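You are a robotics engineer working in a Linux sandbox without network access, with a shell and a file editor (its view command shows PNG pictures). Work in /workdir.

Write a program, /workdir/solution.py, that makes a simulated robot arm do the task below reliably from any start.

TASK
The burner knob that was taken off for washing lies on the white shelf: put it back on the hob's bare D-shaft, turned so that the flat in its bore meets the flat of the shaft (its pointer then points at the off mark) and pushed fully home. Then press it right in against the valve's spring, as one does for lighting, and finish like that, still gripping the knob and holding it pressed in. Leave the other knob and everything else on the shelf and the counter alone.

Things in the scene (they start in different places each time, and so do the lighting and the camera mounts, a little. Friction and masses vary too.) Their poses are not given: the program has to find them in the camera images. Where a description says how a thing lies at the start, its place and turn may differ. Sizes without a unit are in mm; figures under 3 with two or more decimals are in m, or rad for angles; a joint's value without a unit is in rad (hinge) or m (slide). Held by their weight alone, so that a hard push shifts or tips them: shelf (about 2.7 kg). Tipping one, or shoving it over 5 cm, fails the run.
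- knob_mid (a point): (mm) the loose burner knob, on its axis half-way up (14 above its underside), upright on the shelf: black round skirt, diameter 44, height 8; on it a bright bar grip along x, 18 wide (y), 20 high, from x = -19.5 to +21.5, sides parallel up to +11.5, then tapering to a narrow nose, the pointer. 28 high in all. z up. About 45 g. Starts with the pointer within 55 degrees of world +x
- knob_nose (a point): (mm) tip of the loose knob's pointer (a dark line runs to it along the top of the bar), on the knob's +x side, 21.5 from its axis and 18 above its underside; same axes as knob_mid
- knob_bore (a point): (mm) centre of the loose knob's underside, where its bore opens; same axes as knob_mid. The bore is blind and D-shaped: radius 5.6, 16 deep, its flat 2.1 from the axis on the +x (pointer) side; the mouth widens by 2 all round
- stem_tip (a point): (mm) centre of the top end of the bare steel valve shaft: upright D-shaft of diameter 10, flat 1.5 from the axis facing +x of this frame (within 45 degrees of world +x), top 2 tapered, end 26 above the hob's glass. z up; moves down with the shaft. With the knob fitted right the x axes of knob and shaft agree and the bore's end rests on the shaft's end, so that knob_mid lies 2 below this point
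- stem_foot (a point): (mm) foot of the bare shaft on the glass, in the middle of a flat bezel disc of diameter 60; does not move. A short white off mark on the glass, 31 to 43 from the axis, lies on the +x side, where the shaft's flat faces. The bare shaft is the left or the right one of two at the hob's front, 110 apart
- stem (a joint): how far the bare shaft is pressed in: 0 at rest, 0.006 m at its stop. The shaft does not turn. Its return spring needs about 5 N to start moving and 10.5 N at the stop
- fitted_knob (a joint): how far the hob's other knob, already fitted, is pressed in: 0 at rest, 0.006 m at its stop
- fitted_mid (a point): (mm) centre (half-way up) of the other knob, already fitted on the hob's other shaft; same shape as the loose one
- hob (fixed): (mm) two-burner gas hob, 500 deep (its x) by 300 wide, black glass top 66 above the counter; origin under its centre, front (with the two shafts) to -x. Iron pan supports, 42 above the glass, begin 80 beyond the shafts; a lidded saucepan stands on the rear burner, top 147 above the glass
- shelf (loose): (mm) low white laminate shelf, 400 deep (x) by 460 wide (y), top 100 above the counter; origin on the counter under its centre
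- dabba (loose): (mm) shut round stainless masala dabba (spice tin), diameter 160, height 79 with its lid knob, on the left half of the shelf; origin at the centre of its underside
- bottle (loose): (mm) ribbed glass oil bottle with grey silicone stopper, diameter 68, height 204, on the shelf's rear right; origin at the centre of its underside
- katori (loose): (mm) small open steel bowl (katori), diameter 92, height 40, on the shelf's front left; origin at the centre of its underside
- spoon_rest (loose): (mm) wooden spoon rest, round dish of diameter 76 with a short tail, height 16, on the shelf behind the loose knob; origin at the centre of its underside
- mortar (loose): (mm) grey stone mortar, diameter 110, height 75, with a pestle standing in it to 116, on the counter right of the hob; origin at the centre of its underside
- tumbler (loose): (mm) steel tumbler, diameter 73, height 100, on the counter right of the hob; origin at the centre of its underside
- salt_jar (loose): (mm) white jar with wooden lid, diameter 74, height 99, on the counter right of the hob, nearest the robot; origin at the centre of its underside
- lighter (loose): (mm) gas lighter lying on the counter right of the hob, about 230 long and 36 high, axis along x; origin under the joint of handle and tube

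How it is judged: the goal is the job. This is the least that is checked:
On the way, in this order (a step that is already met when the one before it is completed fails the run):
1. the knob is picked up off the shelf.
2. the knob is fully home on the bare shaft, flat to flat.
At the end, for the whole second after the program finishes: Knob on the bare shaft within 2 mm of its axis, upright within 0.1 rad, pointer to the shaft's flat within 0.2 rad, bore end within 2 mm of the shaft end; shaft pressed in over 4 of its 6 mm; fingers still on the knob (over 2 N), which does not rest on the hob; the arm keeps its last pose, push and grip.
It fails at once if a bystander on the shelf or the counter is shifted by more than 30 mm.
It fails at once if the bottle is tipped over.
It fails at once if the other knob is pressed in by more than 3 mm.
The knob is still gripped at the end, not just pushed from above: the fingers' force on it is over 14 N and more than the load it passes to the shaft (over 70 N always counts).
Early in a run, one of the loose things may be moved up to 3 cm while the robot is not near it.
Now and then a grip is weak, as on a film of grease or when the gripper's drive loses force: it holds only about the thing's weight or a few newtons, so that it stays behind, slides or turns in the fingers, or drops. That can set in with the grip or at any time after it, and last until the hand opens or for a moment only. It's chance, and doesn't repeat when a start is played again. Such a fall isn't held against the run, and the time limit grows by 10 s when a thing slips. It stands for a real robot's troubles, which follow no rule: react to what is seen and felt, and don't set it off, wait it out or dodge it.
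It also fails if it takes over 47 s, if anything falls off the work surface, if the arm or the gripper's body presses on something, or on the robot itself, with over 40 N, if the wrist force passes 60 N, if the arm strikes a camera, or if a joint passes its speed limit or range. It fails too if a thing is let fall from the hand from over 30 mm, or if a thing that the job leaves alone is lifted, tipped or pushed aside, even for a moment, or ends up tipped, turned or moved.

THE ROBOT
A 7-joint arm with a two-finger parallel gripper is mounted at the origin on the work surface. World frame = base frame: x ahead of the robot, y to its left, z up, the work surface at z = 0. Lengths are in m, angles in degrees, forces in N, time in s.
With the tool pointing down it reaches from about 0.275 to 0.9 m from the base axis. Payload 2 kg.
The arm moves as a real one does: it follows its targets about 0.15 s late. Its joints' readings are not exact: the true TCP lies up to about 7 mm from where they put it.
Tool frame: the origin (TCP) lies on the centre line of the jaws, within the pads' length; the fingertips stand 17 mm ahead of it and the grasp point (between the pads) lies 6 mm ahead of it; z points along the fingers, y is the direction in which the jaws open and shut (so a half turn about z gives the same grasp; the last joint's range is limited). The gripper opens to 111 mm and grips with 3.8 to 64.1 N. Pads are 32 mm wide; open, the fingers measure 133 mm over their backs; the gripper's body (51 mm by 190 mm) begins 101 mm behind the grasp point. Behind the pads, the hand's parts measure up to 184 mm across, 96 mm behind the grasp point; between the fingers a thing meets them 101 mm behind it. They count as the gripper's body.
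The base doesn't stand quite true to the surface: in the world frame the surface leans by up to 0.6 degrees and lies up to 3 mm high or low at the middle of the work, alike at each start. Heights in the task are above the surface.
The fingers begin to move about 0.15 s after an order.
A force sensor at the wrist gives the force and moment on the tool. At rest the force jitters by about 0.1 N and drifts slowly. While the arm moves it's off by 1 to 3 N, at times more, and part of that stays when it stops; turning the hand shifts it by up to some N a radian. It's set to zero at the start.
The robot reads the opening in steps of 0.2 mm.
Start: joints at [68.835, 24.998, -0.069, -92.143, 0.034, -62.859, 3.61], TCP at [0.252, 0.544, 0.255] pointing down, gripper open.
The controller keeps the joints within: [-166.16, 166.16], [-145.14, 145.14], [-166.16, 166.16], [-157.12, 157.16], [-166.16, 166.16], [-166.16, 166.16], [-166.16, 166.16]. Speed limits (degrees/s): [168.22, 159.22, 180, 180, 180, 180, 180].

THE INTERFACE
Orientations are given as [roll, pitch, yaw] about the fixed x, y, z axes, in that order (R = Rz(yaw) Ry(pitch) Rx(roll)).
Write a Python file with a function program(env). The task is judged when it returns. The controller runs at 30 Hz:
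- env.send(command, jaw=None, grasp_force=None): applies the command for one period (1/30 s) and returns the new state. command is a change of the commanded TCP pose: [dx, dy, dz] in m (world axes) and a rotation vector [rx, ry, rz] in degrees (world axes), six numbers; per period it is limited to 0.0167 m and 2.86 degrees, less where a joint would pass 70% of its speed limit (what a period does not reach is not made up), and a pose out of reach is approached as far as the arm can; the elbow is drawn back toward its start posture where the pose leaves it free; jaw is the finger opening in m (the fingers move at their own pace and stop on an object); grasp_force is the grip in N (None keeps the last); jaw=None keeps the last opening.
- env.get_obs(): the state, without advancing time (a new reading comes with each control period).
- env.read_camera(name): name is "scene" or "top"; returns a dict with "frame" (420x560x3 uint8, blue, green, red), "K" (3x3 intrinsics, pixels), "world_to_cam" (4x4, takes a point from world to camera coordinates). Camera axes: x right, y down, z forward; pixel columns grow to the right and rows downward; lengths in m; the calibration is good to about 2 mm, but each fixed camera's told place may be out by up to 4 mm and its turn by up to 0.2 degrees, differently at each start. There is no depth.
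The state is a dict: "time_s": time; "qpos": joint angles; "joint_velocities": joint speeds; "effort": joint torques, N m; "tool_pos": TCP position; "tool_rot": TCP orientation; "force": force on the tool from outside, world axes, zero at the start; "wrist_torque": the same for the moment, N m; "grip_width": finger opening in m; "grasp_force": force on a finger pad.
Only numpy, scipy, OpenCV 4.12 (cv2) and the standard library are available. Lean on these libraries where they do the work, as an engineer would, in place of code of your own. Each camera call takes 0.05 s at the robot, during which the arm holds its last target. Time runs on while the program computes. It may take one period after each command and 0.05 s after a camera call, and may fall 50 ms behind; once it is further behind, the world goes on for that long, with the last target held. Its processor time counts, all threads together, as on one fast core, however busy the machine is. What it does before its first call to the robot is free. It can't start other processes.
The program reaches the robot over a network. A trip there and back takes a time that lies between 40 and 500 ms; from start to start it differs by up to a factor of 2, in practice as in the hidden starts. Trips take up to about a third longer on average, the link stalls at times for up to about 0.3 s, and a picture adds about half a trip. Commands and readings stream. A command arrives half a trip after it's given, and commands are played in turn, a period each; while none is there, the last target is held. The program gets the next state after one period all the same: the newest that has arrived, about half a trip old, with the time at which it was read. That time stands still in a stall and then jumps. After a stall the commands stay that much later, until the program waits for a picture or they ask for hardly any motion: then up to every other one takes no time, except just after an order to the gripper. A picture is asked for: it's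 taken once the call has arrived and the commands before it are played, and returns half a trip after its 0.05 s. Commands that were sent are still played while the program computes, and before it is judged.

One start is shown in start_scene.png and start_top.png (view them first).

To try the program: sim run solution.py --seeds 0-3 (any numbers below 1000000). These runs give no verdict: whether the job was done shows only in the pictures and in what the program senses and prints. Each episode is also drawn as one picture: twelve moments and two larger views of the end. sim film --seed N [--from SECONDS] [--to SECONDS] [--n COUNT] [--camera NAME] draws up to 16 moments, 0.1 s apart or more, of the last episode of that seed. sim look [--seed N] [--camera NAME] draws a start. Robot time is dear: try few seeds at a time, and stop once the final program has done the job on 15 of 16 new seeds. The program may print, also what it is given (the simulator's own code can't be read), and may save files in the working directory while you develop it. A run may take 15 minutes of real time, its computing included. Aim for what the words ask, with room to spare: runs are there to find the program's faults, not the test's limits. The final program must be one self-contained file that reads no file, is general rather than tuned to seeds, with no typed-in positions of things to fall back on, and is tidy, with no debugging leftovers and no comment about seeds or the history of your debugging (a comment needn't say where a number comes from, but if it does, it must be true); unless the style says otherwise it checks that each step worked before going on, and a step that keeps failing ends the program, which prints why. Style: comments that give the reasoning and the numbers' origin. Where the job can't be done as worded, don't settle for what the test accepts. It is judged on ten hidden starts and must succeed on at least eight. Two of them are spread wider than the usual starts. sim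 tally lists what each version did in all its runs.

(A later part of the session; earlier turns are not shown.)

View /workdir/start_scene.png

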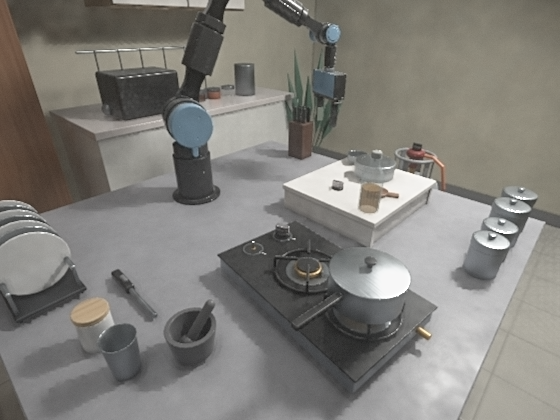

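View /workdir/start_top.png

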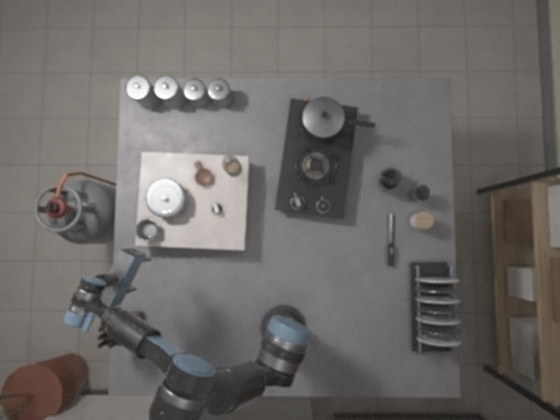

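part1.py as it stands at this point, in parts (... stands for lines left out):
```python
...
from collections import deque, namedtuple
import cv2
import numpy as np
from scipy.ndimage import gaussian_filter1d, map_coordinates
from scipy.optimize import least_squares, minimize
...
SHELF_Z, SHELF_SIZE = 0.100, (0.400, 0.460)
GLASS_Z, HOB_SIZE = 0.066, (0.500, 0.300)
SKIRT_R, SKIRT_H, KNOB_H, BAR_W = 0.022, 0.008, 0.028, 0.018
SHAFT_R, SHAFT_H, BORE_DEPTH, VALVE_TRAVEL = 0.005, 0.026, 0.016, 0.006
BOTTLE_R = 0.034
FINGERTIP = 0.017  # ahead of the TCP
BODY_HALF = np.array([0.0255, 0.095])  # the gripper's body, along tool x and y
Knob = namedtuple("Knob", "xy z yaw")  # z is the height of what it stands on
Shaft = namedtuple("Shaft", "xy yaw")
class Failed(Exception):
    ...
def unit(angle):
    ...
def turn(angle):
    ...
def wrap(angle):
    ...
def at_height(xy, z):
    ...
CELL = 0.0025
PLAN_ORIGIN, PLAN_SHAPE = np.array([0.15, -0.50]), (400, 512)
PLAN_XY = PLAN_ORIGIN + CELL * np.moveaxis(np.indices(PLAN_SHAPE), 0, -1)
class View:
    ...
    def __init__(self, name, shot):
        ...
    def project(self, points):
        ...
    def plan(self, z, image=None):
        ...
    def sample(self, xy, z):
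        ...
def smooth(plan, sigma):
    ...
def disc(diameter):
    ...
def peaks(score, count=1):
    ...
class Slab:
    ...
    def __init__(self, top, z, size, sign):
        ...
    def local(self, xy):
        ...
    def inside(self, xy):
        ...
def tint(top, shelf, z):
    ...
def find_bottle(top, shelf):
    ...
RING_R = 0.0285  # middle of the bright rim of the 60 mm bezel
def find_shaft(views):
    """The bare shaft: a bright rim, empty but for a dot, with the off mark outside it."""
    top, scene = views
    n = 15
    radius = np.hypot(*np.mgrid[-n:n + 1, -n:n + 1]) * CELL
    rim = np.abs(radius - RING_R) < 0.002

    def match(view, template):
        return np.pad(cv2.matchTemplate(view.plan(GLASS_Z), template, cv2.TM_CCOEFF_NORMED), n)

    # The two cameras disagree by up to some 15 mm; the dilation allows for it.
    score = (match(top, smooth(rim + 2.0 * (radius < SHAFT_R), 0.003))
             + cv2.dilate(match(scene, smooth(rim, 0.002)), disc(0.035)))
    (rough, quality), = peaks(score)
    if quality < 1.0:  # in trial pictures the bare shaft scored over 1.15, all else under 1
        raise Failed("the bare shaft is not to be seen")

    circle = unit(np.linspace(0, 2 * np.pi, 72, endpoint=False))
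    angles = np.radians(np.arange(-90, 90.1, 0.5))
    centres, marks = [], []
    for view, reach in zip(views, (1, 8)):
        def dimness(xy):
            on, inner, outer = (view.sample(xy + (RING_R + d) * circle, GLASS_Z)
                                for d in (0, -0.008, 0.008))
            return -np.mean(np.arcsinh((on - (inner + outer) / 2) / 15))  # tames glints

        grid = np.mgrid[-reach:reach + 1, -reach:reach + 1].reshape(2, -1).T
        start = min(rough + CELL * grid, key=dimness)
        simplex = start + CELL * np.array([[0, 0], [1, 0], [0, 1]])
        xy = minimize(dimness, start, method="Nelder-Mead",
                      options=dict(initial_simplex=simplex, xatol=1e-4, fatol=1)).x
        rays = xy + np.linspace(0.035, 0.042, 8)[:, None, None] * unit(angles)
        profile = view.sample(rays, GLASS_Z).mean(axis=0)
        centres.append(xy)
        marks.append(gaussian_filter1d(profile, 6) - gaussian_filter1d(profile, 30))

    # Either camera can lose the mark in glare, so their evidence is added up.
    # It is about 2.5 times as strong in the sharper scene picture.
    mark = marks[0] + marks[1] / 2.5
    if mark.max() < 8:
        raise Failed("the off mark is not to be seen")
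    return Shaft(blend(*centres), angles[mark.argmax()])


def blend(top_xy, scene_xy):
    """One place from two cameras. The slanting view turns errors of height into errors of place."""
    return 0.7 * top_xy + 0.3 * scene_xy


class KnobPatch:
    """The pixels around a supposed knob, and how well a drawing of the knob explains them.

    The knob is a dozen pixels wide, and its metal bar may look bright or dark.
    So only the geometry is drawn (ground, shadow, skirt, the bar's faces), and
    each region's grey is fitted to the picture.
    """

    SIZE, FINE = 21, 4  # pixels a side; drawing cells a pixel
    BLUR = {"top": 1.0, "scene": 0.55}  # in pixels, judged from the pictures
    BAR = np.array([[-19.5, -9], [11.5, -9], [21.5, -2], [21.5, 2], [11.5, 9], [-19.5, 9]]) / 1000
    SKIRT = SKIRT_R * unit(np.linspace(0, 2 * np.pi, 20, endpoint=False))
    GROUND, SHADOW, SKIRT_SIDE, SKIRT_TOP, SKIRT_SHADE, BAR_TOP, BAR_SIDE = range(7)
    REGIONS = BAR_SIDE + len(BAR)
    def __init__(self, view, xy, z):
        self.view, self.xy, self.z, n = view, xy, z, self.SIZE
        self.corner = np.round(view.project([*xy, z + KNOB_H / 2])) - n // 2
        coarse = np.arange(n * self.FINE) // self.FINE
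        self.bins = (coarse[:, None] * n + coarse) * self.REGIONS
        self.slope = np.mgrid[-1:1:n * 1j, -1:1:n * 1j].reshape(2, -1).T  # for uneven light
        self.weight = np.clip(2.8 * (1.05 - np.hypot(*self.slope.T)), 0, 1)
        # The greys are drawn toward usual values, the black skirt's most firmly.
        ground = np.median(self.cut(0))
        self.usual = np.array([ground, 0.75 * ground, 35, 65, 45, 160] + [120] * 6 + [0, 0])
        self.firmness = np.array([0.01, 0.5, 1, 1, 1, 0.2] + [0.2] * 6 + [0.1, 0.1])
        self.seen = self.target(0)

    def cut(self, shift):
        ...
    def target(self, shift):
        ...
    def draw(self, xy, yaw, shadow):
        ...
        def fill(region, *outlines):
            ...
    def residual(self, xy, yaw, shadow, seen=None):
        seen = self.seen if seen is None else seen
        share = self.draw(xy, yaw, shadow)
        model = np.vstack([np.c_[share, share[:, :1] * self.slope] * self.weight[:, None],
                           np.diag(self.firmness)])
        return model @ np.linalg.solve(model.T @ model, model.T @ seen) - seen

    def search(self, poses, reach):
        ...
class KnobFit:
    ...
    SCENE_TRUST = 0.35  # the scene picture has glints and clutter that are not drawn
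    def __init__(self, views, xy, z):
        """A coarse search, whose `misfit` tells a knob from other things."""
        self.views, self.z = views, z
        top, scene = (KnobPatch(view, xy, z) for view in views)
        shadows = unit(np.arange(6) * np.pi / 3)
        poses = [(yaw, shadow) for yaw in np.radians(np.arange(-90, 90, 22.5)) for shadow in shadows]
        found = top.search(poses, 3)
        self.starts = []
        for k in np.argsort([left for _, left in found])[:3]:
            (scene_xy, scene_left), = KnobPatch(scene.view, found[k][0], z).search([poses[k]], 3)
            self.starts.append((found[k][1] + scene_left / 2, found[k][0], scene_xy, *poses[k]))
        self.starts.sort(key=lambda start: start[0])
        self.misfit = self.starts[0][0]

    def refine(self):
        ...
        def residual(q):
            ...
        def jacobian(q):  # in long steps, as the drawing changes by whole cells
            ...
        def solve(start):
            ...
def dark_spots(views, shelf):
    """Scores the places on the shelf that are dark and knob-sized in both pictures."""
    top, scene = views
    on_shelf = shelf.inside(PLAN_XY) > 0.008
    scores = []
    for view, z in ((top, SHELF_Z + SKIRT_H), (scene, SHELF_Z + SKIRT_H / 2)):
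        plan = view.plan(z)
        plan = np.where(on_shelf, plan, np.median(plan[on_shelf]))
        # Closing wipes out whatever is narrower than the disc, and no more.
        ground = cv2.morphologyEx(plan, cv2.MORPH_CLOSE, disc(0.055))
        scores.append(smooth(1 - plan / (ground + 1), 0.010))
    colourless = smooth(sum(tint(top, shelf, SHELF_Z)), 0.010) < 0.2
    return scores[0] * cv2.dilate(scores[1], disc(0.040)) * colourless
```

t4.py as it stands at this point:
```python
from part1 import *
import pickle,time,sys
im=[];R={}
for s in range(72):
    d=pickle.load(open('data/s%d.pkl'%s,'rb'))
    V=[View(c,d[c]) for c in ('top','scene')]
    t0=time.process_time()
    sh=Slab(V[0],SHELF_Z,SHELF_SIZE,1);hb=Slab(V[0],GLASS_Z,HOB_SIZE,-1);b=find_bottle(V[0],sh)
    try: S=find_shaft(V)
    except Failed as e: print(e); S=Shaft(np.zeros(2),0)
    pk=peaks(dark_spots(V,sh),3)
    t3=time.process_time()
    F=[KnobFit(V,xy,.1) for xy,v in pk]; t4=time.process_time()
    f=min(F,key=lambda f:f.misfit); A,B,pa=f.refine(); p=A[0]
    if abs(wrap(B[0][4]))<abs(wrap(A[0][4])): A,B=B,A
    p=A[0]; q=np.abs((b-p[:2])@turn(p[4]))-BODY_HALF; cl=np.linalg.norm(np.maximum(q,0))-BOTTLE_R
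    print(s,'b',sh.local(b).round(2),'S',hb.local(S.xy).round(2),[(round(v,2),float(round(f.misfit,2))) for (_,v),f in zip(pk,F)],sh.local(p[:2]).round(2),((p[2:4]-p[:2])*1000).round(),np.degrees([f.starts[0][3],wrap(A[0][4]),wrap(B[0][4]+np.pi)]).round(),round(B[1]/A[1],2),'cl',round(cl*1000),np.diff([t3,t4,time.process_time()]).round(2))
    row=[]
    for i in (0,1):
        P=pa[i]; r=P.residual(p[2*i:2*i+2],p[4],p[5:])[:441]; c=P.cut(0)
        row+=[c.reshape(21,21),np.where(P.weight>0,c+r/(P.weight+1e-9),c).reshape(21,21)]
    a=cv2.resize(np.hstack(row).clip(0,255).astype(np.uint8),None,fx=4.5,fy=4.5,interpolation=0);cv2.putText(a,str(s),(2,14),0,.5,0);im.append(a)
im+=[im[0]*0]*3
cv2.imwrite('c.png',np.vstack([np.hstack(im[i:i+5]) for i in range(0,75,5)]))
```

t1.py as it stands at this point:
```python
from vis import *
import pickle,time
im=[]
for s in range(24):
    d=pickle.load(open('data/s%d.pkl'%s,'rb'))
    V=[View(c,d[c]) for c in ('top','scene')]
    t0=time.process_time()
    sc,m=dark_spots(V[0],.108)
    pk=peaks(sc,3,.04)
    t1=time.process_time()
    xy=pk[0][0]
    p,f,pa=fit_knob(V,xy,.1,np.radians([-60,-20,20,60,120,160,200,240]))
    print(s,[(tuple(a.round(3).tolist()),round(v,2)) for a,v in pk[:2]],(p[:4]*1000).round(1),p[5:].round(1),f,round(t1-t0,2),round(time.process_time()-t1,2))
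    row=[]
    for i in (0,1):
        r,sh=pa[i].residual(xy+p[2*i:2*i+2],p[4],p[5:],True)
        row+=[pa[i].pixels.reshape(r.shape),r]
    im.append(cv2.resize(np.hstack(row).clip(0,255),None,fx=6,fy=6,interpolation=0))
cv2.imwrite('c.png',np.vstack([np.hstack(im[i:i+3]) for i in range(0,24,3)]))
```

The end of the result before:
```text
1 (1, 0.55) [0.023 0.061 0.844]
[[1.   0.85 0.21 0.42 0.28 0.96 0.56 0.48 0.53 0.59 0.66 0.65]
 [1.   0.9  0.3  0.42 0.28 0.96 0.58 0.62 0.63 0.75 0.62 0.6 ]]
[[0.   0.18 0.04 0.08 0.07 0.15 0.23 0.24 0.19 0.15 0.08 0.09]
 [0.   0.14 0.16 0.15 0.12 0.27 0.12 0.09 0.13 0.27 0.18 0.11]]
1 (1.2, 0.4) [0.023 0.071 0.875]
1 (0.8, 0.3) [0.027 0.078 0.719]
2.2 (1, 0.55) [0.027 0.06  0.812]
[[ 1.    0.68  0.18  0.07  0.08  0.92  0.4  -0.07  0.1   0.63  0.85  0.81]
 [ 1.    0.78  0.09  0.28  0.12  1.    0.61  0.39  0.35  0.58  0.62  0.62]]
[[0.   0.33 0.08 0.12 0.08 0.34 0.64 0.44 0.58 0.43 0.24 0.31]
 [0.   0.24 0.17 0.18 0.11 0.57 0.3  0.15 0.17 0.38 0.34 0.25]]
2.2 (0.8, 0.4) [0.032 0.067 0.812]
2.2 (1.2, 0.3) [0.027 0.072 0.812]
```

```bash
cd /workdir; python3 - <<'E'
s=open('part1.py').read()
a=s.index("        # The greys are drawn toward"); b=s.index("        self.seen = self.target(0)")
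s=s[:a]+'''        # The greys are drawn toward their usual shares of the white shelf's grey (means
        # over trial pictures), less firmly in the scene picture, where they vary more.
        self.usual = white * np.array([1, 0.75, 0.22, 0.42, 0.28, 0.96] + [0.6] * 6 + [0, 0])
        self.firmness = np.array([0.01, 1, 2.5, 2.5, 2.5, 1.2] + [0.6] * 6 + [0.1, 0.1])
        if view.name == "scene":
            self.firmness /= 2
'''+s[b:]
s=s.replace('''        # The greys are drawn''','''        white = np.percentile(self.cut(0), 70)
        # The greys are drawn''')
s=s.replace('"top": 1.0,','"top": 1.1,')
s=s.replace("for _, left in found])[:3]","for _, left in found])[:6]")
s=s.replace("colourless = smooth(sum(tint(top, shelf, SHELF_Z)), 0.010) < 0.2","colourless = smooth(sum(tint(top, shelf, SHELF_Z)), 0.008) < 0.12")
s=s.replace("shadows = unit(np.arange(6) * np.pi / 3)","shadows = 1.2 * unit(np.arange(8) * np.pi / 4)")
open('part1.py','w').write(s)
E
sed -i 's/f=min(F,key=lambda f:f.misfit)/f=F[np.argmin([f.misfit\/v for f,(_,v) in zip(F,pk)])]/' t4.py
OMP_NUM_THREADS=1 python3 t4.py | cut -d' ' -f1,6- 
```

View /workdir/c.png

```text
0 S [-0.2   0.05] [(0.23, 0.25), (0.12, 0.49), (0.12, 0.61)] [-0.04 -0.11] [-14.  10.] [-45. -51. -50.] 1.34 cl 122 [0.39 0.19]
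1 S [-0.04  0.06] [(0.21, 0.11), (0.08, 0.83), (0.05, 0.96)] [-0.06 -0.12] [ 1. -4.] [22. 36. 35.] 1.11 cl 115 [0.27 0.09]
2 S [-0.2   0.05] [(0.33, 0.24), (0.13, 0.44), (0.09, 0.52)] [-0.13 -0.01] [-11.   8.] [22. 22. 26.] 1.07 cl 204 [0.32 0.13]
3 S [-0.21  0.06] [(0.22, 0.2), (0.13, 0.68), (0.13, 0.6)] [ 0.01 -0.15] [-2.  3.] [-90. -86. -85.] 1.2 cl 17 [0.27 0.11]
4 S [-0.2   0.05] [(0.23, 0.51), (0.19, 0.63), (0.12, 0.61)] [-0.06 -0.18] [-8.  3.] [45. 41. 47.] 0.91 cl 124 [0.29 0.16]
5 S [-0.2  -0.05] [(0.23, 0.14), (0.11, 0.53), (0.1, 0.51)] [-0.06 -0.18] [-5.  3.] [22. 20. 20.] 1.06 cl 148 [0.3  0.07]
6 S [-0.2  -0.05] [(0.13, 0.18), (0.09, 0.52), (0.08, 0.68)] [-0.12 -0.12] [-1.  3.] [0. 1. 2.] 1.16 cl 185 [0.27 0.1 ]
7 S [-0.2   0.07] [(0.24, 0.2), (0.12, 0.67), (0.08, 0.64)] [-0.08 -0.16] [-8. 10.] [-22. -23. -18.] 1.02 cl 134 [0.28 0.11]
8 S [-0.2  -0.05] [(0.18, 0.12), (0.1, 0.52), (0.09, 0.65)] [-0.15 -0.02] [ 4. -2.] [68. 74. 73.] 1.0 cl 180 [0.39 0.16]
9 S [-0.2  -0.05] [(0.25, 0.15), (0.09, 0.66), (0.06, 0.56)] [-0.12 -0.06] [-17.  11.] [22. 18. 18.] 0.93 cl 194 [0.42 0.15]
10 S [-0.21  0.06] [(0.2, 0.17), (0.2, 0.59), (0.12, 0.68)] [-0.08 -0.19] [-1.  8.] [-68. -66. -67.] 1.59 cl 94 [0.3  0.09]
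11 S [-0.2  -0.05] [(0.18, 0.4), (0.1, 0.58), (0.09, 0.66)] [-0.06 -0.07] [-3.  8.] [68. 67. 67.] 1.05 cl 85 [0.29 0.11]
12 S [-0.2   0.06] [(0.18, 0.28), (0.06, 0.82), (0.06, 0.89)] [-0.01 -0.05] [ 2. -4.] [22. 30. 32.] 1.13 cl 68 [0.3  0.09]
13 S [-0.21  0.07] [(0.24, 0.23), (0.14, 0.52), (0.1, 0.6)] [-0.14 -0.06] [-14.   3.] [  0. -12. -10.] 0.97 cl 234 [0.29 0.11]
14 S [-0.2  -0.05] [(0.13, 0.33), (0.11, 0.69), (0.07, 0.66)] [-0.12  0.01] [-8. 17.] [22. 25. 25.] 1.12 cl 184 [0.37 0.08]
15 S [-0.2  -0.05] [(0.19, 0.21), (0.08, 0.67), (0.06, 0.62)] [-0.08 -0.03] [-4.  3.] [-45. -35. -33.] 1.0 cl 199 [0.3 0.1]
16 S [-0.2   0.06] [(0.2, 0.23), (0.08, 0.52), (0.07, 0.94)] [-0.02 -0.12] [5. 8.] [22. 24. 26.] 1.04 cl 27 [0.35 0.08]
17 S [-0.2  -0.06] [(0.19, 0.63), (0.17, 0.16), (0.15, 0.48)] [-0.   -0.16] [ 4. -5.] [-68. -64. -61.] 1.14 cl 48 [0.3  0.12]
18 S [-0.2  -0.04] [(0.29, 0.22), (0.07, 0.52), (0.07, 0.57)] [-0.07 -0.13] [2. 0.] [-22.  -8.  -4.] 1.02 cl 134 [0.45 0.26]
19 S [-0.21 -0.05] [(0.25, 0.42), (0.13, 0.6), (0.12, 0.57)] [-0.15  0.07] [-20.  10.] [22. 15. 18.] 1.11 cl 281 [0.44 0.23]
20 S [-0.2  -0.04] [(0.3, 0.37), (0.14, 0.51), (0.13, 0.47)] [-0.08 -0.18] [12.  5.] [-68. -66. -64.] 1.0 cl 81 [0.44 0.13]
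21 S [-0.21 -0.05] [(0.25, 0.17), (0.12, 0.53), (0.06, 0.72)] [-0.11 -0.17] [-14.   6.] [-22. -21. -16.] 1.13 cl 145 [0.44 0.23]
22 S [-0.21 -0.05] [(0.16, 0.62), (0.15, 0.12), (0.14, 0.61)] [-0.02 -0.17] [-4.  6.] [ 0. -5. -6.] 1.33 cl 103 [0.32 0.14]
23 S [-0.21  0.06] [(0.14, 0.27), (0.12, 0.59), (0.09, 0.76)] [-0.07 -0.2 ] [-5.  4.] [-68. -58. -61.] 1.36 cl 70 [0.29 0.21]
24 S [-0.2   0.06] [(0.29, 0.43), (0.19, 0.68), (0.11, 0.6)] [-0.11 -0.18] [ 1. -8.] [ 0.  6. 10.] 1.09 cl 184 [0.32 0.11]
25 S [-0.19  0.05] [(0.24, 0.13), (0.07, 0.61), (0.06, 0.44)] [-0.14 -0.1 ] [ 3. -2.] [ 0.  8. 13.] 0.84 cl 220 [0.39 0.16]
26 S [-0.2  -0.06] [(0.25, 0.24), (0.12, 0.47), (0.1, 0.7)] [-0.09 -0.05] [0. 4.] [-45. -39. -35.] 1.16 cl 181 [0.28 0.13]
27 S [-0.2   0.06] [(0.28, 0.23), (0.1, 0.64), (0.07, 0.72)] [ 0.02 -0.15] [ 7. -3.] [ 0. -8. -2.] 1.09 cl 54 [0.37 0.14]
28 S [-0.21  0.06] [(0.24, 0.25), (0.14, 0.53), (0.09, 0.42)] [-0.09 -0.03] [3. 3.] [-45. -47. -51.] 1.36 cl 210 [0.29 0.14]
29 S [-0.2   0.05] [(0.26, 0.31), (0.11, 0.52), (0.06, 0.71)] [-0.13 -0.13] [ 5. -0.] [45. 47. 47.] 1.1 cl 149 [0.29 0.11]
30 S [-0.2  -0.05] [(0.22, 0.19), (0.09, 0.68), (0.07, 0.76)] [-0.11 -0.01] [9. 2.] [-45. -43. -42.] 1.08 cl 210 [0.29 0.08]
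31 S [-0.21  0.05] [(0.18, 0.34), (0.11, 0.43), (0.06, 0.44)] [-0.1  -0.08] [-14.   4.] [68. 71. 70.] 0.98 cl 128 [0.29 0.13]
32 S [-0.2  -0.05] [(0.3, 0.41), (0.09, 0.64), (0.08, 0.47)] [-0.01 -0.17] [-0. -9.] [ 0.  4. 10.] 1.22 cl 107 [0.3  0.14]
33 S [-0.2   0.06] [(0.24, 0.25), (0.12, 0.7), (0.07, 0.74)] [-0.11 -0.1 ] [-1.  2.] [0. 3. 4.] 1.53 cl 204 [0.29 0.11]
34 S [-0.21 -0.06] [(0.1, 0.6), (0.1, 0.24), (0.07, 0.56)] [-0.15  0.01] [-11.  10.] [0. 2. 3.] 1.05 cl 283 [0.29 0.12]
35 S [-0.21 -0.06] [(0.16, 0.51), (0.12, 0.48), (0.12, 0.57)] [ 0.  -0.1] [ 5. 17.] [22. 18.  1.] 1.0 cl 18 [0.28 0.13]
36 S [-0.2   0.05] [(0.26, 0.3), (0.1, 0.47), (0.09, 0.73)] [-0.01 -0.2 ] [5. 8.] [22. 22. 24.] 1.06 cl 67 [0.29 0.11]
37 S [-0.21  0.05] [(0.14, 0.3), (0.14, 0.44), (0.11, 0.79)] [ 0.01 -0.06] [ 4. -7.] [22. 27. 29.] 1.1 cl 36 [0.28 0.13]
38 S [-0.2  -0.05] [(0.26, 0.29), (0.08, 0.7), (0.07, 0.68)] [-0.13 -0.17] [-6. -5.] [-22. -11.  -3.] 1.01 cl 194 [0.29 0.13]
39 S [-0.2  -0.05] [(0.16, 0.11), (0.08, 0.8), (0.08, 0.44)] [-0.09 -0.07] [2. 6.] [68. 66. 68.] 1.16 cl 113 [0.28 0.11]
40 S [-0.2  -0.05] [(0.19, 0.14), (0.19, 0.44), (0.11, 0.67)] [-0.15 -0.03] [-8. 22.] [-45. -44. -42.] 1.35 cl 257 [0.28 0.1 ]
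41 S [-0.2  -0.06] [(0.19, 0.25), (0.12, 0.58), (0.1, 0.63)] [-0.11 -0.17] [ 0. 11.] [-22. -33. -30.] 1.61 cl 125 [0.28 0.23]
42 S [-0.2   0.06] [(0.23, 0.24), (0.14, 0.47), (0.09, 0.58)] [-0.16  0.01] [-4.  7.] [22. 17. 16.] 1.08 cl 201 [0.29 0.12]
43 S [-0.21  0.05] [(0.25, 0.39), (0.1, 0.73), (0.09, 0.59)] [ 0.03 -0.13] [-6. 13.] [ 0.  6. 10.] 1.29 cl 30 [0.29 0.12]
44 S [-0.2   0.06] [(0.24, 0.19), (0.13, 0.53), (0.13, 0.65)] [ 0.04 -0.16] [-8.  6.] [-68. -70. -72.] 1.21 cl -10 [0.29 0.09]
45 S [-0.21 -0.05] [(0.2, 0.18), (0.08, 0.49), (0.08, 0.61)] [-0.16 -0.13] [-16.  13.] [-68. -63. -57.] 1.29 cl 201 [0.29 0.09]
46 S [-0.2   0.06] [(0.25, 0.43), (0.12, 0.65), (0.09, 0.65)] [-0.1  -0.06] [-0. -0.] [-22. -25. -25.] 1.07 cl 185 [0.28 0.09]
47 S [-0.2   0.05] [(0.22, 0.27), (0.15, 0.69), (0.1, 0.5)] [-0.04 -0.08] [ -6. -11.] [ 0. -3.  1.] 1.14 cl 144 [0.28 0.15]
48 S [-0.21 -0.05] [(0.3, 0.35), (0.14, 0.73), (0.08, 0.73)] [-0.15 -0.09] [ 4. 10.] [-45. -34. -34.] 0.99 cl 187 [0.29 0.09]
49 S [-0.2   0.06] [(0.28, 0.36), (0.12, 0.58), (0.12, 0.53)] [-0.02 -0.16] [3. 9.] [-45. -46. -51.] 0.97 cl 86 [0.29 0.09]
50 S [-0.2   0.06] [(0.29, 0.18), (0.17, 0.6), (0.11, 0.49)] [-0.08 -0.09] [-2.  7.] [-22. -32. -26.] 1.23 cl 159 [0.29 0.13]
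51 S [-0.2  -0.05] [(0.16, 0.46), (0.13, 0.61), (0.11, 0.4)] [-0.03 -0.06] [-7. -4.] [ 0.  2. -2.] 1.05 cl 120 [0.29 0.12]
52 S [-0.21  0.06] [(0.29, 0.21), (0.13, 0.47), (0.12, 0.55)] [-0.07 -0.16] [-4.  9.] [-22. -15. -11.] 1.09 cl 114 [0.3  0.12]
53 S [-0.21 -0.05] [(0.25, 0.28), (0.13, 0.45), (0.11, 0.6)] [ 0.03 -0.06] [-5. 20.] [-22. -25. -25.] 1.12 cl 91 [0.43 0.14]
54 S [-0.21 -0.04] [(0.2, 0.5), (0.13, 0.8), (0.12, 0.52)] [-0.09 -0.04] [1. 9.] [45. 59. 61.] 0.98 cl 131 [0.29 0.11]
55 S [-0.2  -0.05] [(0.27, 0.34), (0.12, 0.49), (0.08, 0.67)] [-0.17 -0.16] [-1.  1.] [0. 1. 7.] 0.91 cl 241 [0.42 0.18]
56 S [-0.21  0.05] [(0.3, 0.34), (0.11, 0.69), (0.08, 0.64)] [-0.16 -0.08] [-6. 10.] [22. 10. 14.] 0.91 cl 250 [0.43 0.19]
57 S [-0.2  -0.05] [(0.27, 0.26), (0.13, 0.38), (0.08, 0.48)] [-0.09 -0.18] [-5. -3.] [-45. -42. -41.] 1.16 cl 109 [0.43 0.2 ]
58 S [-0.2  -0.05] [(0.2, 0.15), (0.09, 0.65), (0.07, 0.47)] [-0.1  -0.11] [-5.  7.] [ 0. 11. 10.] 1.05 cl 190 [0.42 0.23]
59 S [-0.21 -0.05] [(0.33, 0.31), (0.16, 0.66), (0.13, 0.59)] [-0.15 -0.03] [-1. 17.] [-45. -42. -43.] 1.01 cl 254 [0.43 0.18]
60 S [-0.21  0.06] [(0.16, 0.38), (0.11, 0.72), (0.09, 0.62)] [-0.04 -0.09] [-4.  0.] [-22. -17. -14.] 1.24 cl 134 [0.43 0.18]
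61 S [-0.21 -0.06] [(0.12, 0.15), (0.08, 0.53), (0.06, 0.68)] [-0.14 -0.16] [-6.  5.] [68. 64. 64.] 0.98 cl 168 [0.28 0.11]
62 S [-0.2  -0.04] [(0.38, 0.33), (0.13, 0.73), (0.1, 0.49)] [-0.03 -0.18] [13.  6.] [45. 33. 33.] 1.13 cl 108 [0.42 0.14]
63 S [-0.2   0.07] [(0.24, 0.12), (0.11, 0.64), (0.05, 0.54)] [-0.1  -0.18] [-0. 15.] [ 0. -6. -8.] 1.21 cl 132 [0.42 0.19]
64 S [-0.21 -0.05] [(0.18, 0.27), (0.08, 0.66), (0.07, 0.91)] [-0.07 -0.03] [-11.  -2.] [45. 36. 36.] 1.1 cl 109 [0.43 0.18]
65 S [-0.21 -0.05] [(0.18, 0.12), (0.09, 0.6), (0.05, 0.73)] [-0.08 -0.15] [-8.  5.] [0. 4. 2.] 1.18 cl 145 [0.43 0.16]
66 S [-0.21 -0.06] [(0.23, 0.39), (0.09, 0.58), (0.07, 0.81)] [-0.06 -0.09] [ 4. -1.] [-22. -17. -14.] 1.04 cl 152 [0.43 0.2 ]
the to be seen
67 S [-0.73  0.17] [(0.21, 0.13), (0.11, 0.69), (0.09, 0.49)] [ 0.   -0.13] [ -3. -10.] [22. 32. 34.] 1.42 cl 50 [0.27 0.07]
68 S [-0.21  0.06] [(0.2, 0.44), (0.08, 0.68), (0.06, 0.57)] [-0.16 -0.  ] [-10.   2.] [ 0. -8. -6.] 1.2 cl 263 [0.42 0.2 ]
69 S [-0.2   0.07] [(0.23, 0.17), (0.07, 0.51), (0.05, 0.86)] [-0.15 -0.14] [-11.  12.] [-22. -26. -22.] 1.08 cl 173 [0.41 0.19]
70 S [-0.2   0.06] [(0.17, 0.22), (0.11, 0.61), (0.09, 0.88)] [-0.05 -0.05] [-12.  21.] [-22. -28. -25.] 1.28 cl 169 [0.31 0.21]
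71 S [-0.2  -0.05] [(0.2, 0.31), (0.12, 0.53), (0.12, 0.52)] [-0.12 -0.14] [3. 1.] [ 0. -3.  3.] 1.31 cl 199 [0.44 0.28]
```

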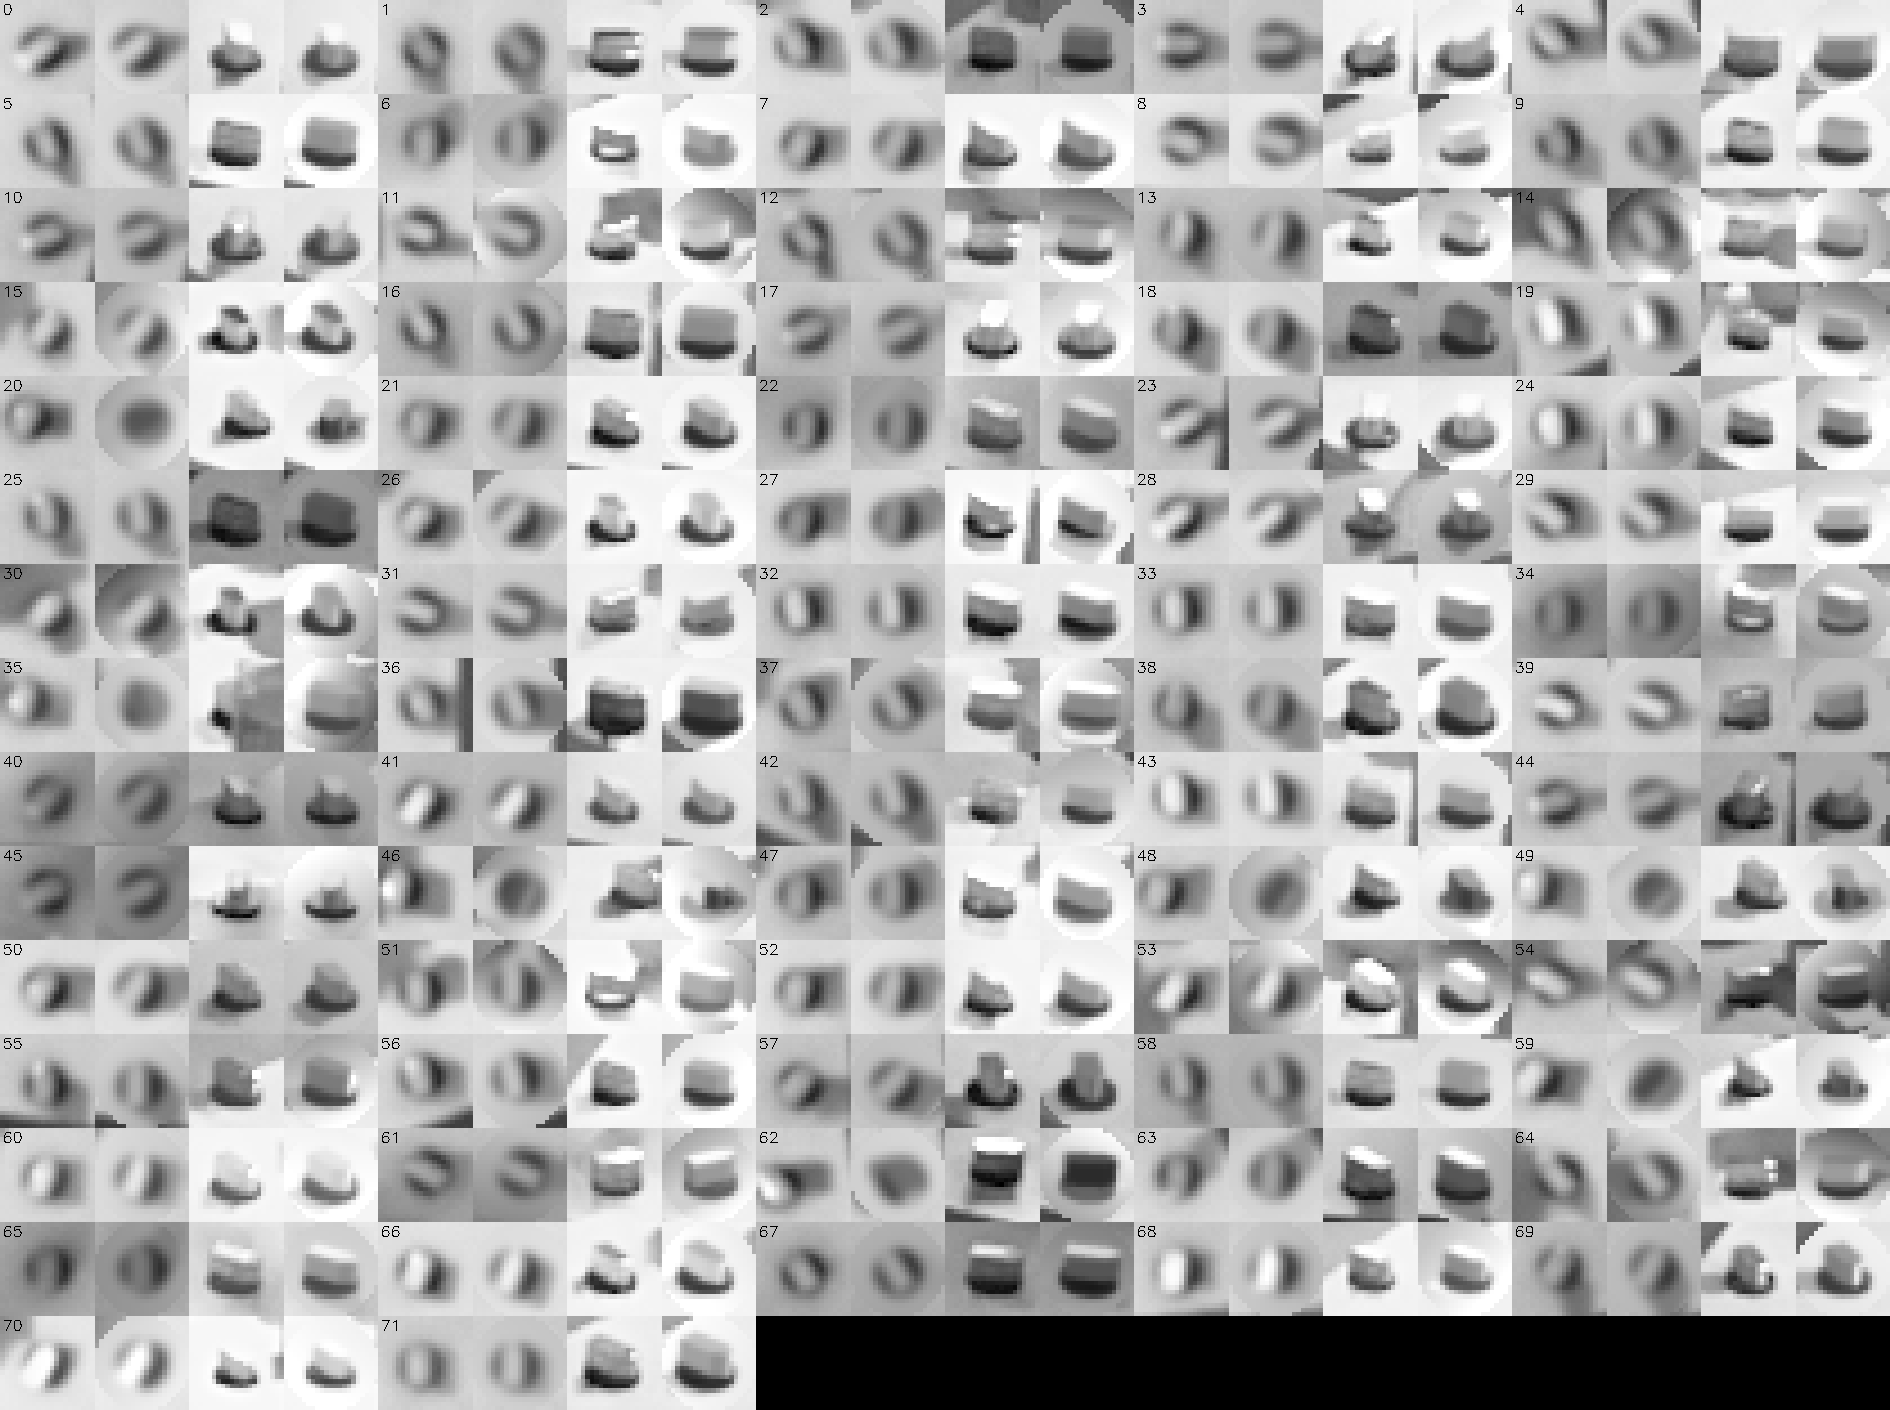

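```bash
cd /workdir; python3 - <<'E'
s=open('part1.py').read()
s=s.replace("""        return model @ np.linalg.solve(model.T @ model, model.T @ seen) - seen
""","""        greys = np.linalg.solve(model.T @ model, model.T @ seen)
        if self.view.name == "top":  # from above the bar is never dark, but the skirt beside it is
            greys[self.BAR_TOP] = np.maximum(greys[self.BAR_TOP], 0.8 * self.usual[self.GROUND])
        return model @ greys - seen
""")
a=s.index("def blend"); b=s.index("class KnobPatch")
s=s[:a]+'''def blend(views, places, z):
    """The point at height z that lies nearest to both cameras' lines of sight."""
    weights = []
    for view, xy in zip(views, places):
        ray = at_height(xy, z) - view.eye
        weights.append(np.eye(2) - np.outer(ray[:2], ray[:2]) / (ray @ ray))
    return np.linalg.solve(sum(weights), sum(w @ xy for w, xy in zip(weights, places)))


'''+s[b:]
s=s.replace("blend(*centres)","blend(views, centres, GLASS_Z)")
open('part1.py','w').write(s)
E
OMP_NUM_THREADS=1 python3 t4.py | cut -d' ' -f1,9- | egrep '^(20|35|46|48|49|59|62|4|54|51|19|3|44) '
sed 's/    if mark.max() < 8:/    print(round(quality,2),[(round(np.degrees(angles[m.argmax()])),round(m.max())) for m in marks],round(mark.max()),end=" ")\n    if 0:/' part1.py > t6.py; cat >> t6.py <<'E'
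import pickle
for s in range(72):
    d=pickle.load(open('data/s%d.pkl'%s,'rb'))
    V=[View(c,d[c]) for c in ('top','scene')]
    print(s,end=': ');S=find_shaft(V);print(end='\n' if s%3==2 else ' | ')
    if s==67:
        o=[]
        for v in V:
            u=v.project([*S.xy,.066]).astype(int); o.append(cv2.resize(v.bgr[u[1]-20:u[1]+20,u[0]-20:u[0]+20]*2,None,fx=10,fy=10,interpolation=0))
        cv2.imwrite('d.png',np.hstack(o))
E
python3 t6.py
```

View /workdir/c.png

View /workdir/d.png

```text
3 0.06] [(0.22, 0.2), (0.13, 0.69), (0.13, 0.81)] [ 0.01 -0.15] [-2.  3.] [-90. -86. -85.] 1.2 cl 17 [0.28 0.11]
4  0.05] [(0.23, 0.51), (0.19, 0.89), (0.12, 0.87)] [-0.06 -0.18] [-8.  3.] [45. 41. 47.] 0.91 cl 124 [0.43 0.29]
19 [(0.25, 0.42), (0.13, 0.63), (0.12, 0.57)] [-0.15  0.07] [-20.  10.] [22. 15. 18.] 1.11 cl 281 [0.28 0.13]
20 -0.04] [(0.3, 0.4), (0.14, 0.6), (0.13, 0.58)] [-0.08 -0.15] [-0.  4.] [-45. -28. -21.] 0.98 cl 130 [0.29 0.1 ]
35 [(0.16, 0.49), (0.12, 0.54), (0.12, 0.71)] [-0.   -0.08] [  3. -11.] [-22. -18. -15.] 1.33 cl 70 [0.29 0.12]
44  0.06] [(0.24, 0.19), (0.13, 0.73), (0.13, 0.78)] [ 0.04 -0.16] [-8.  6.] [-68. -70. -72.] 1.21 cl -10 [0.45 0.16]
46  0.06] [(0.25, 0.52), (0.12, 0.82), (0.09, 1.02)] [-0.08 -0.03] [-5.  4.] [-22. -18.  -9.] 1.24 cl 195 [0.41 0.13]
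48 [(0.3, 0.38), (0.14, 0.91), (0.08, 0.89)] [-0.14 -0.07] [-7.  6.] [-22. -17. -10.] 1.01 cl 214 [0.41 0.25]
49  0.06] [(0.28, 0.46), (0.12, 0.68), (0.12, 0.59)] [-0.02 -0.13] [-5.  5.] [-22. -17. -11.] 1.19 cl 99 [0.43 0.29]
51 -0.05] [(0.16, 0.46), (0.13, 0.8), (0.11, 0.48)] [-0.03 -0.06] [-7. -4.] [ 0.  2. -2.] 1.05 cl 120 [0.36 0.12]
54 [(0.2, 0.5), (0.13, 0.86), (0.12, 0.86)] [-0.09 -0.04] [1. 9.] [45. 59. 61.] 0.98 cl 131 [0.29 0.11]
59 [(0.33, 0.37), (0.16, 0.84), (0.13, 0.63)] [-0.15 -0.01] [-13.   8.] [-45. -36. -30.] 1.14 cl 267 [0.43 0.19]
62 -0.04] [(0.38, 0.48), (0.13, 0.8), (0.1, 0.59)] [-0.03 -0.19] [6. 7.] [45. 37. 36.] 1.02 cl 100 [0.44 0.18]
0: 1.47 [(8, 29), (6, 46)] 46  | 1: 1.35 [(0, 21), (0, 64)] 47  | 2: 1.37 [(-36, 16), (-38, 44)] 33 
3: 1.4 [(-21, 18), (-22, 61)] 41  | 4: 1.37 [(-29, 20), (-30, 63)] 44  | 5: 1.21 [(-35, 20), (-35, 67)] 47 
6: 1.47 [(-14, 16), (-16, 36)] 30  | 7: 1.29 [(18, 20), (15, 30)] 32  | 8: 1.47 [(-4, 19), (-5, 43)] 37 
9: 1.37 [(34, 16), (32, 77)] 46  | 10: 1.4 [(20, 18), (16, 34)] 29  | 11: 1.43 [(-33, 21), (-34, 74)] 50 
12: 1.22 [(-31, 20), (-33, 67)] 46  | 13: 1.36 [(-38, 18), (-40, 74)] 47  | 14: 1.46 [(22, 19), (18, 49)] 37 
15: 1.48 [(-20, 13), (-20, 65)] 39  | 16: 1.36 [(21, 13), (20, 53)] 35  | 17: 1.35 [(-90, 1), (3, 43)] 18 
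18: 1.3 [(0, 22), (-4, 31)] 31  | 19: 1.47 [(-2, 19), (-7, 53)] 37  | 20: 1.46 [(34, 23), (-24, 5)] 23 
21: 1.4 [(-34, 13), (-34, 50)] 33  | 22: 1.57 [(26, 20), (24, 28)] 31  | 23: 1.44 [(-26, 18), (-28, 60)] 41 
24: 1.48 [(-28, 20), (-29, 72)] 49  | 25: 1.44 [(16, 9), (15, 37)] 24  | 26: 1.45 [(-20, 16), (-20, 75)] 46 
27: 1.53 [(-24, 12), (-24, 61)] 36  | 28: 1.46 [(24, 23), (20, 25)] 32  | 29: 1.43 [(-12, 20), (-14, 66)] 46 
30: 1.5 [(-24, 15), (-26, 73)] 44  | 31: 1.48 [(-24, 11), (-24, 59)] 35  | 32: 1.51 [(4, 6), (6, 54)] 27 
33: 1.49 [(-1, 18), (-3, 46)] 36  | 34: 1.41 [(32, 16), (29, 38)] 30  | 35: 1.36 [(36, 18), (34, 37)] 31 
36: 1.19 [(26, 20), (22, 59)] 41  | 37: 1.5 [(-24, 13), (-29, 19)] 18  | 38: 1.53 [(2, 4), (0, 70)] 32 
39: 1.49 [(-20, 20), (-22, 41)] 36  | 40: 1.5 [(-20, 12), (-20, 22)] 21  | 41: 1.52 [(12, 16), (10, 54)] 37 
42: 1.31 [(22, 8), (22, 53)] 30  | 43: 1.23 [(-11, 21), (-11, 49)] 40  | 44: 1.55 [(-4, 17), (-4, 40)] 33 
45: 1.52 [(10, 14), (9, 33)] 27  | 46: 1.13 [(22, 25), (19, 50)] 44  | 47: 1.54 [(18, 19), (14, 25)] 26 
48: 1.44 [(62, 1), (4, 72)] 29  | 49: 1.28 [(38, 18), (34, 14)] 23  | 50: 1.47 [(11, 13), (10, 37)] 28 
51: 1.49 [(10, 9), (10, 31)] 22  | 52: 1.47 [(-42, 15), (-42, 65)] 41  | 53: 1.37 [(22, 18), (18, 66)] 42 
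54: 1.4 [(-24, 18), (-24, 42)] 35  | 55: 1.28 [(27, 16), (23, 32)] 28  | 56: 1.52 [(-4, 21), (-7, 67)] 46 
57: 1.38 [(16, 20), (11, 52)] 38  | 58: 1.32 [(-30, 13), (-30, 57)] 36  | 59: 1.17 [(30, 17), (29, 70)] 45 
60: 1.31 [(42, 17), (39, 45)] 33  | 61: 1.61 [(35, 15), (32, 52)] 35  | 62: 1.54 [(22, 18), (20, 36)] 31 
63: 1.03 [(-15, 17), (-28, 9)] 13  | 64: 1.4 [(7, 24), (4, 70)] 50  | 65: 1.38 [(-37, 18), (-35, 24)] 27 
66: 1.41 [(0, 25), (-4, 62)] 47  | 67: 1.51 [(-80, 1), (-15, 17)] 8  | 68: 1.44 [(5, 21), (2, 55)] 42 
69: 1.38 [(0, 21), (-2, 55)] 42  | 70: 1.44 [(-26, 13), (-27, 52)] 33  | 71: 1.29 [(-17, 15), (-20, 67)] 41
```

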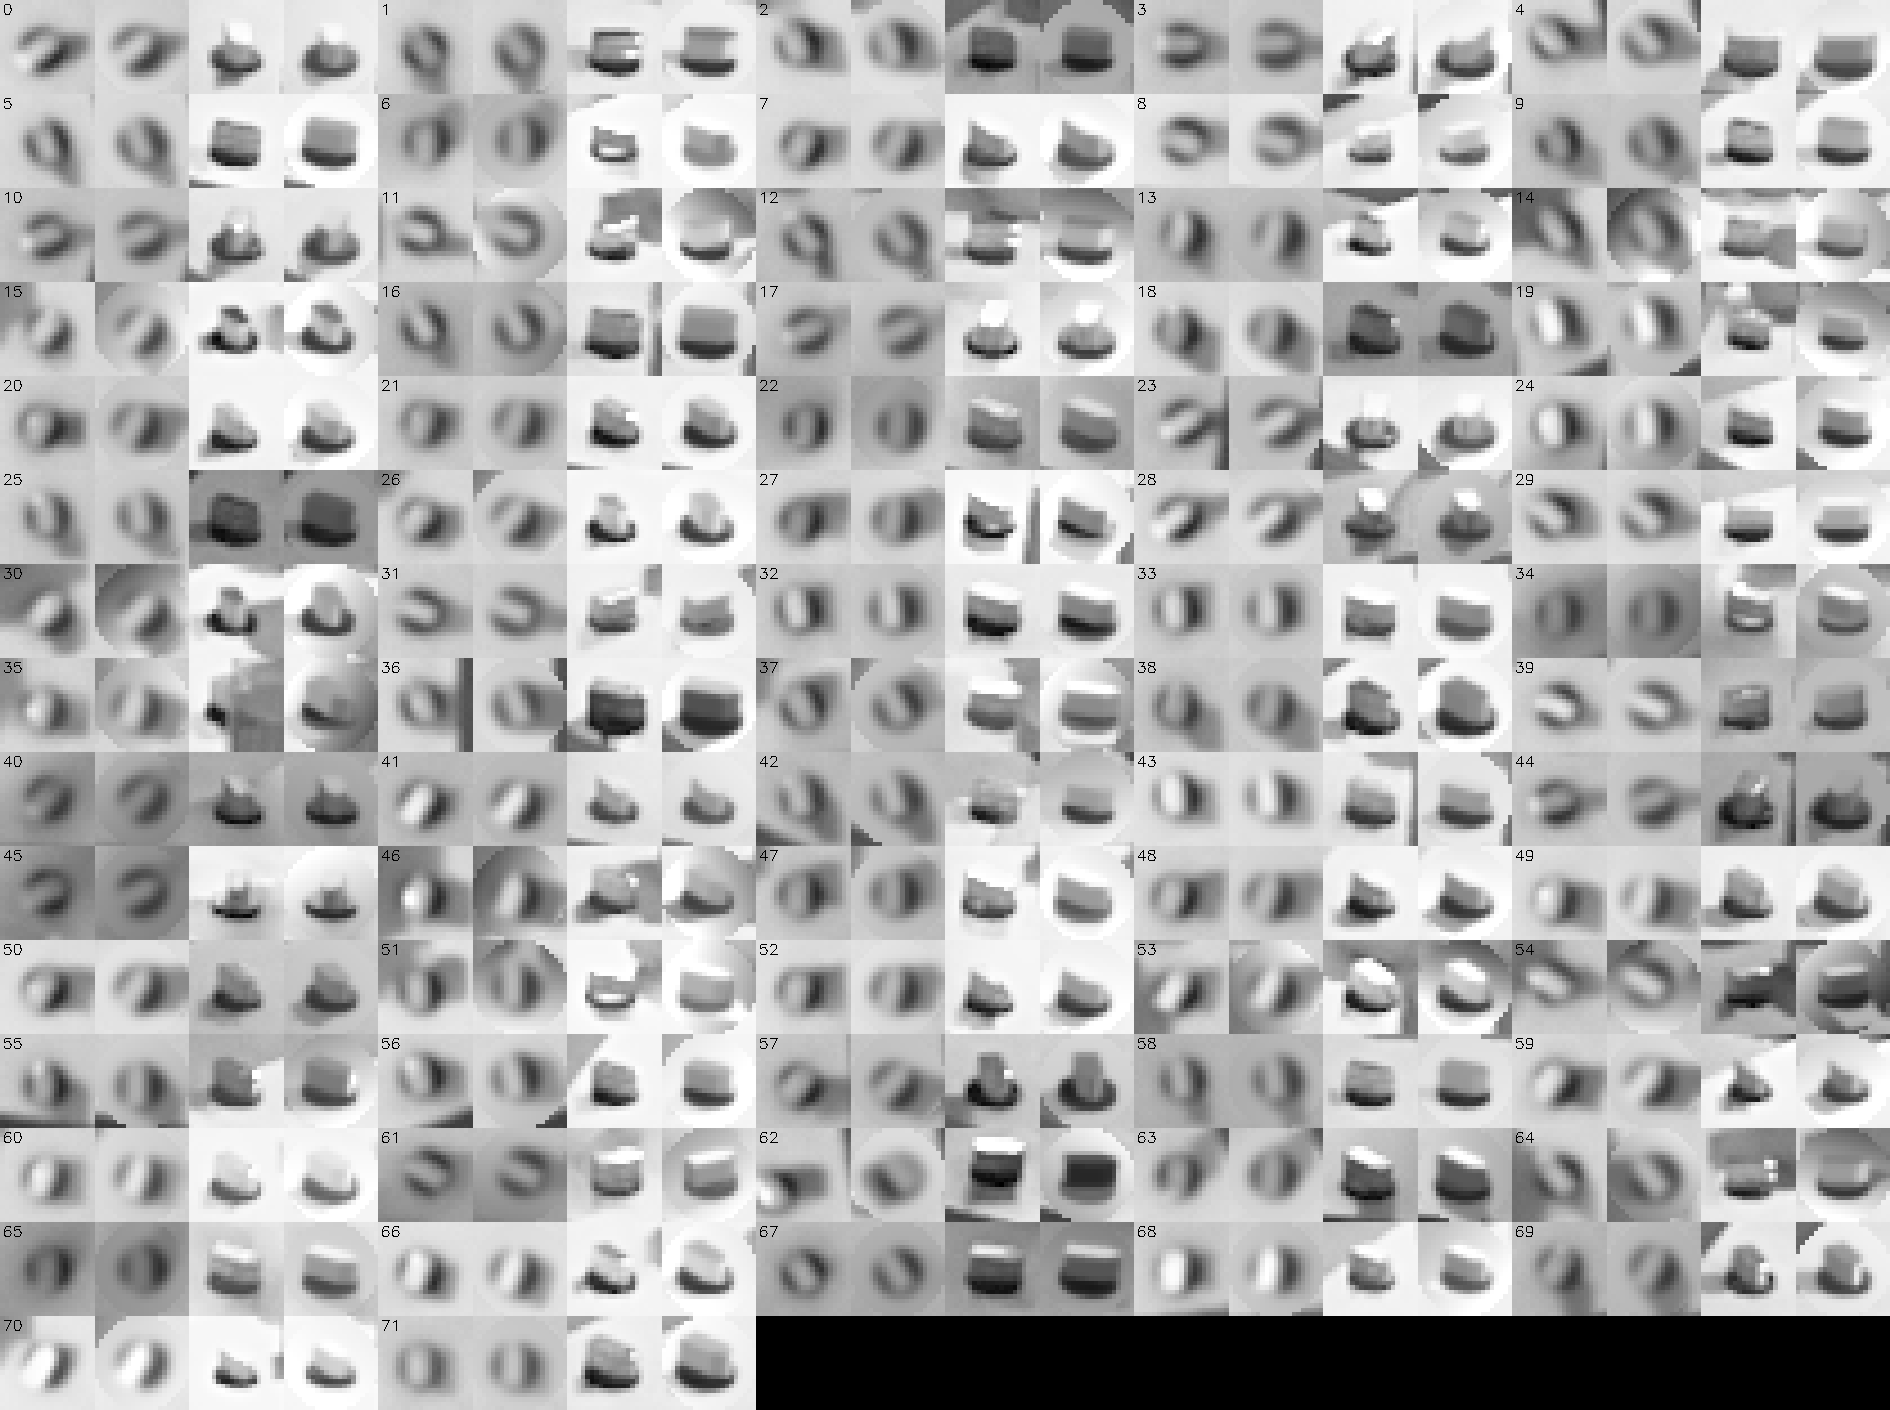

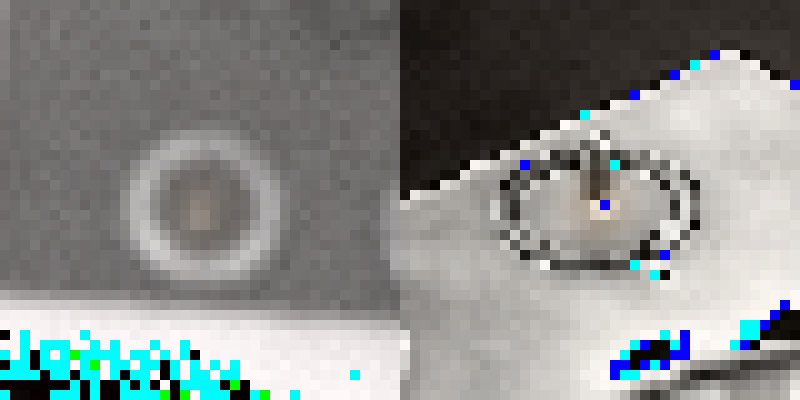

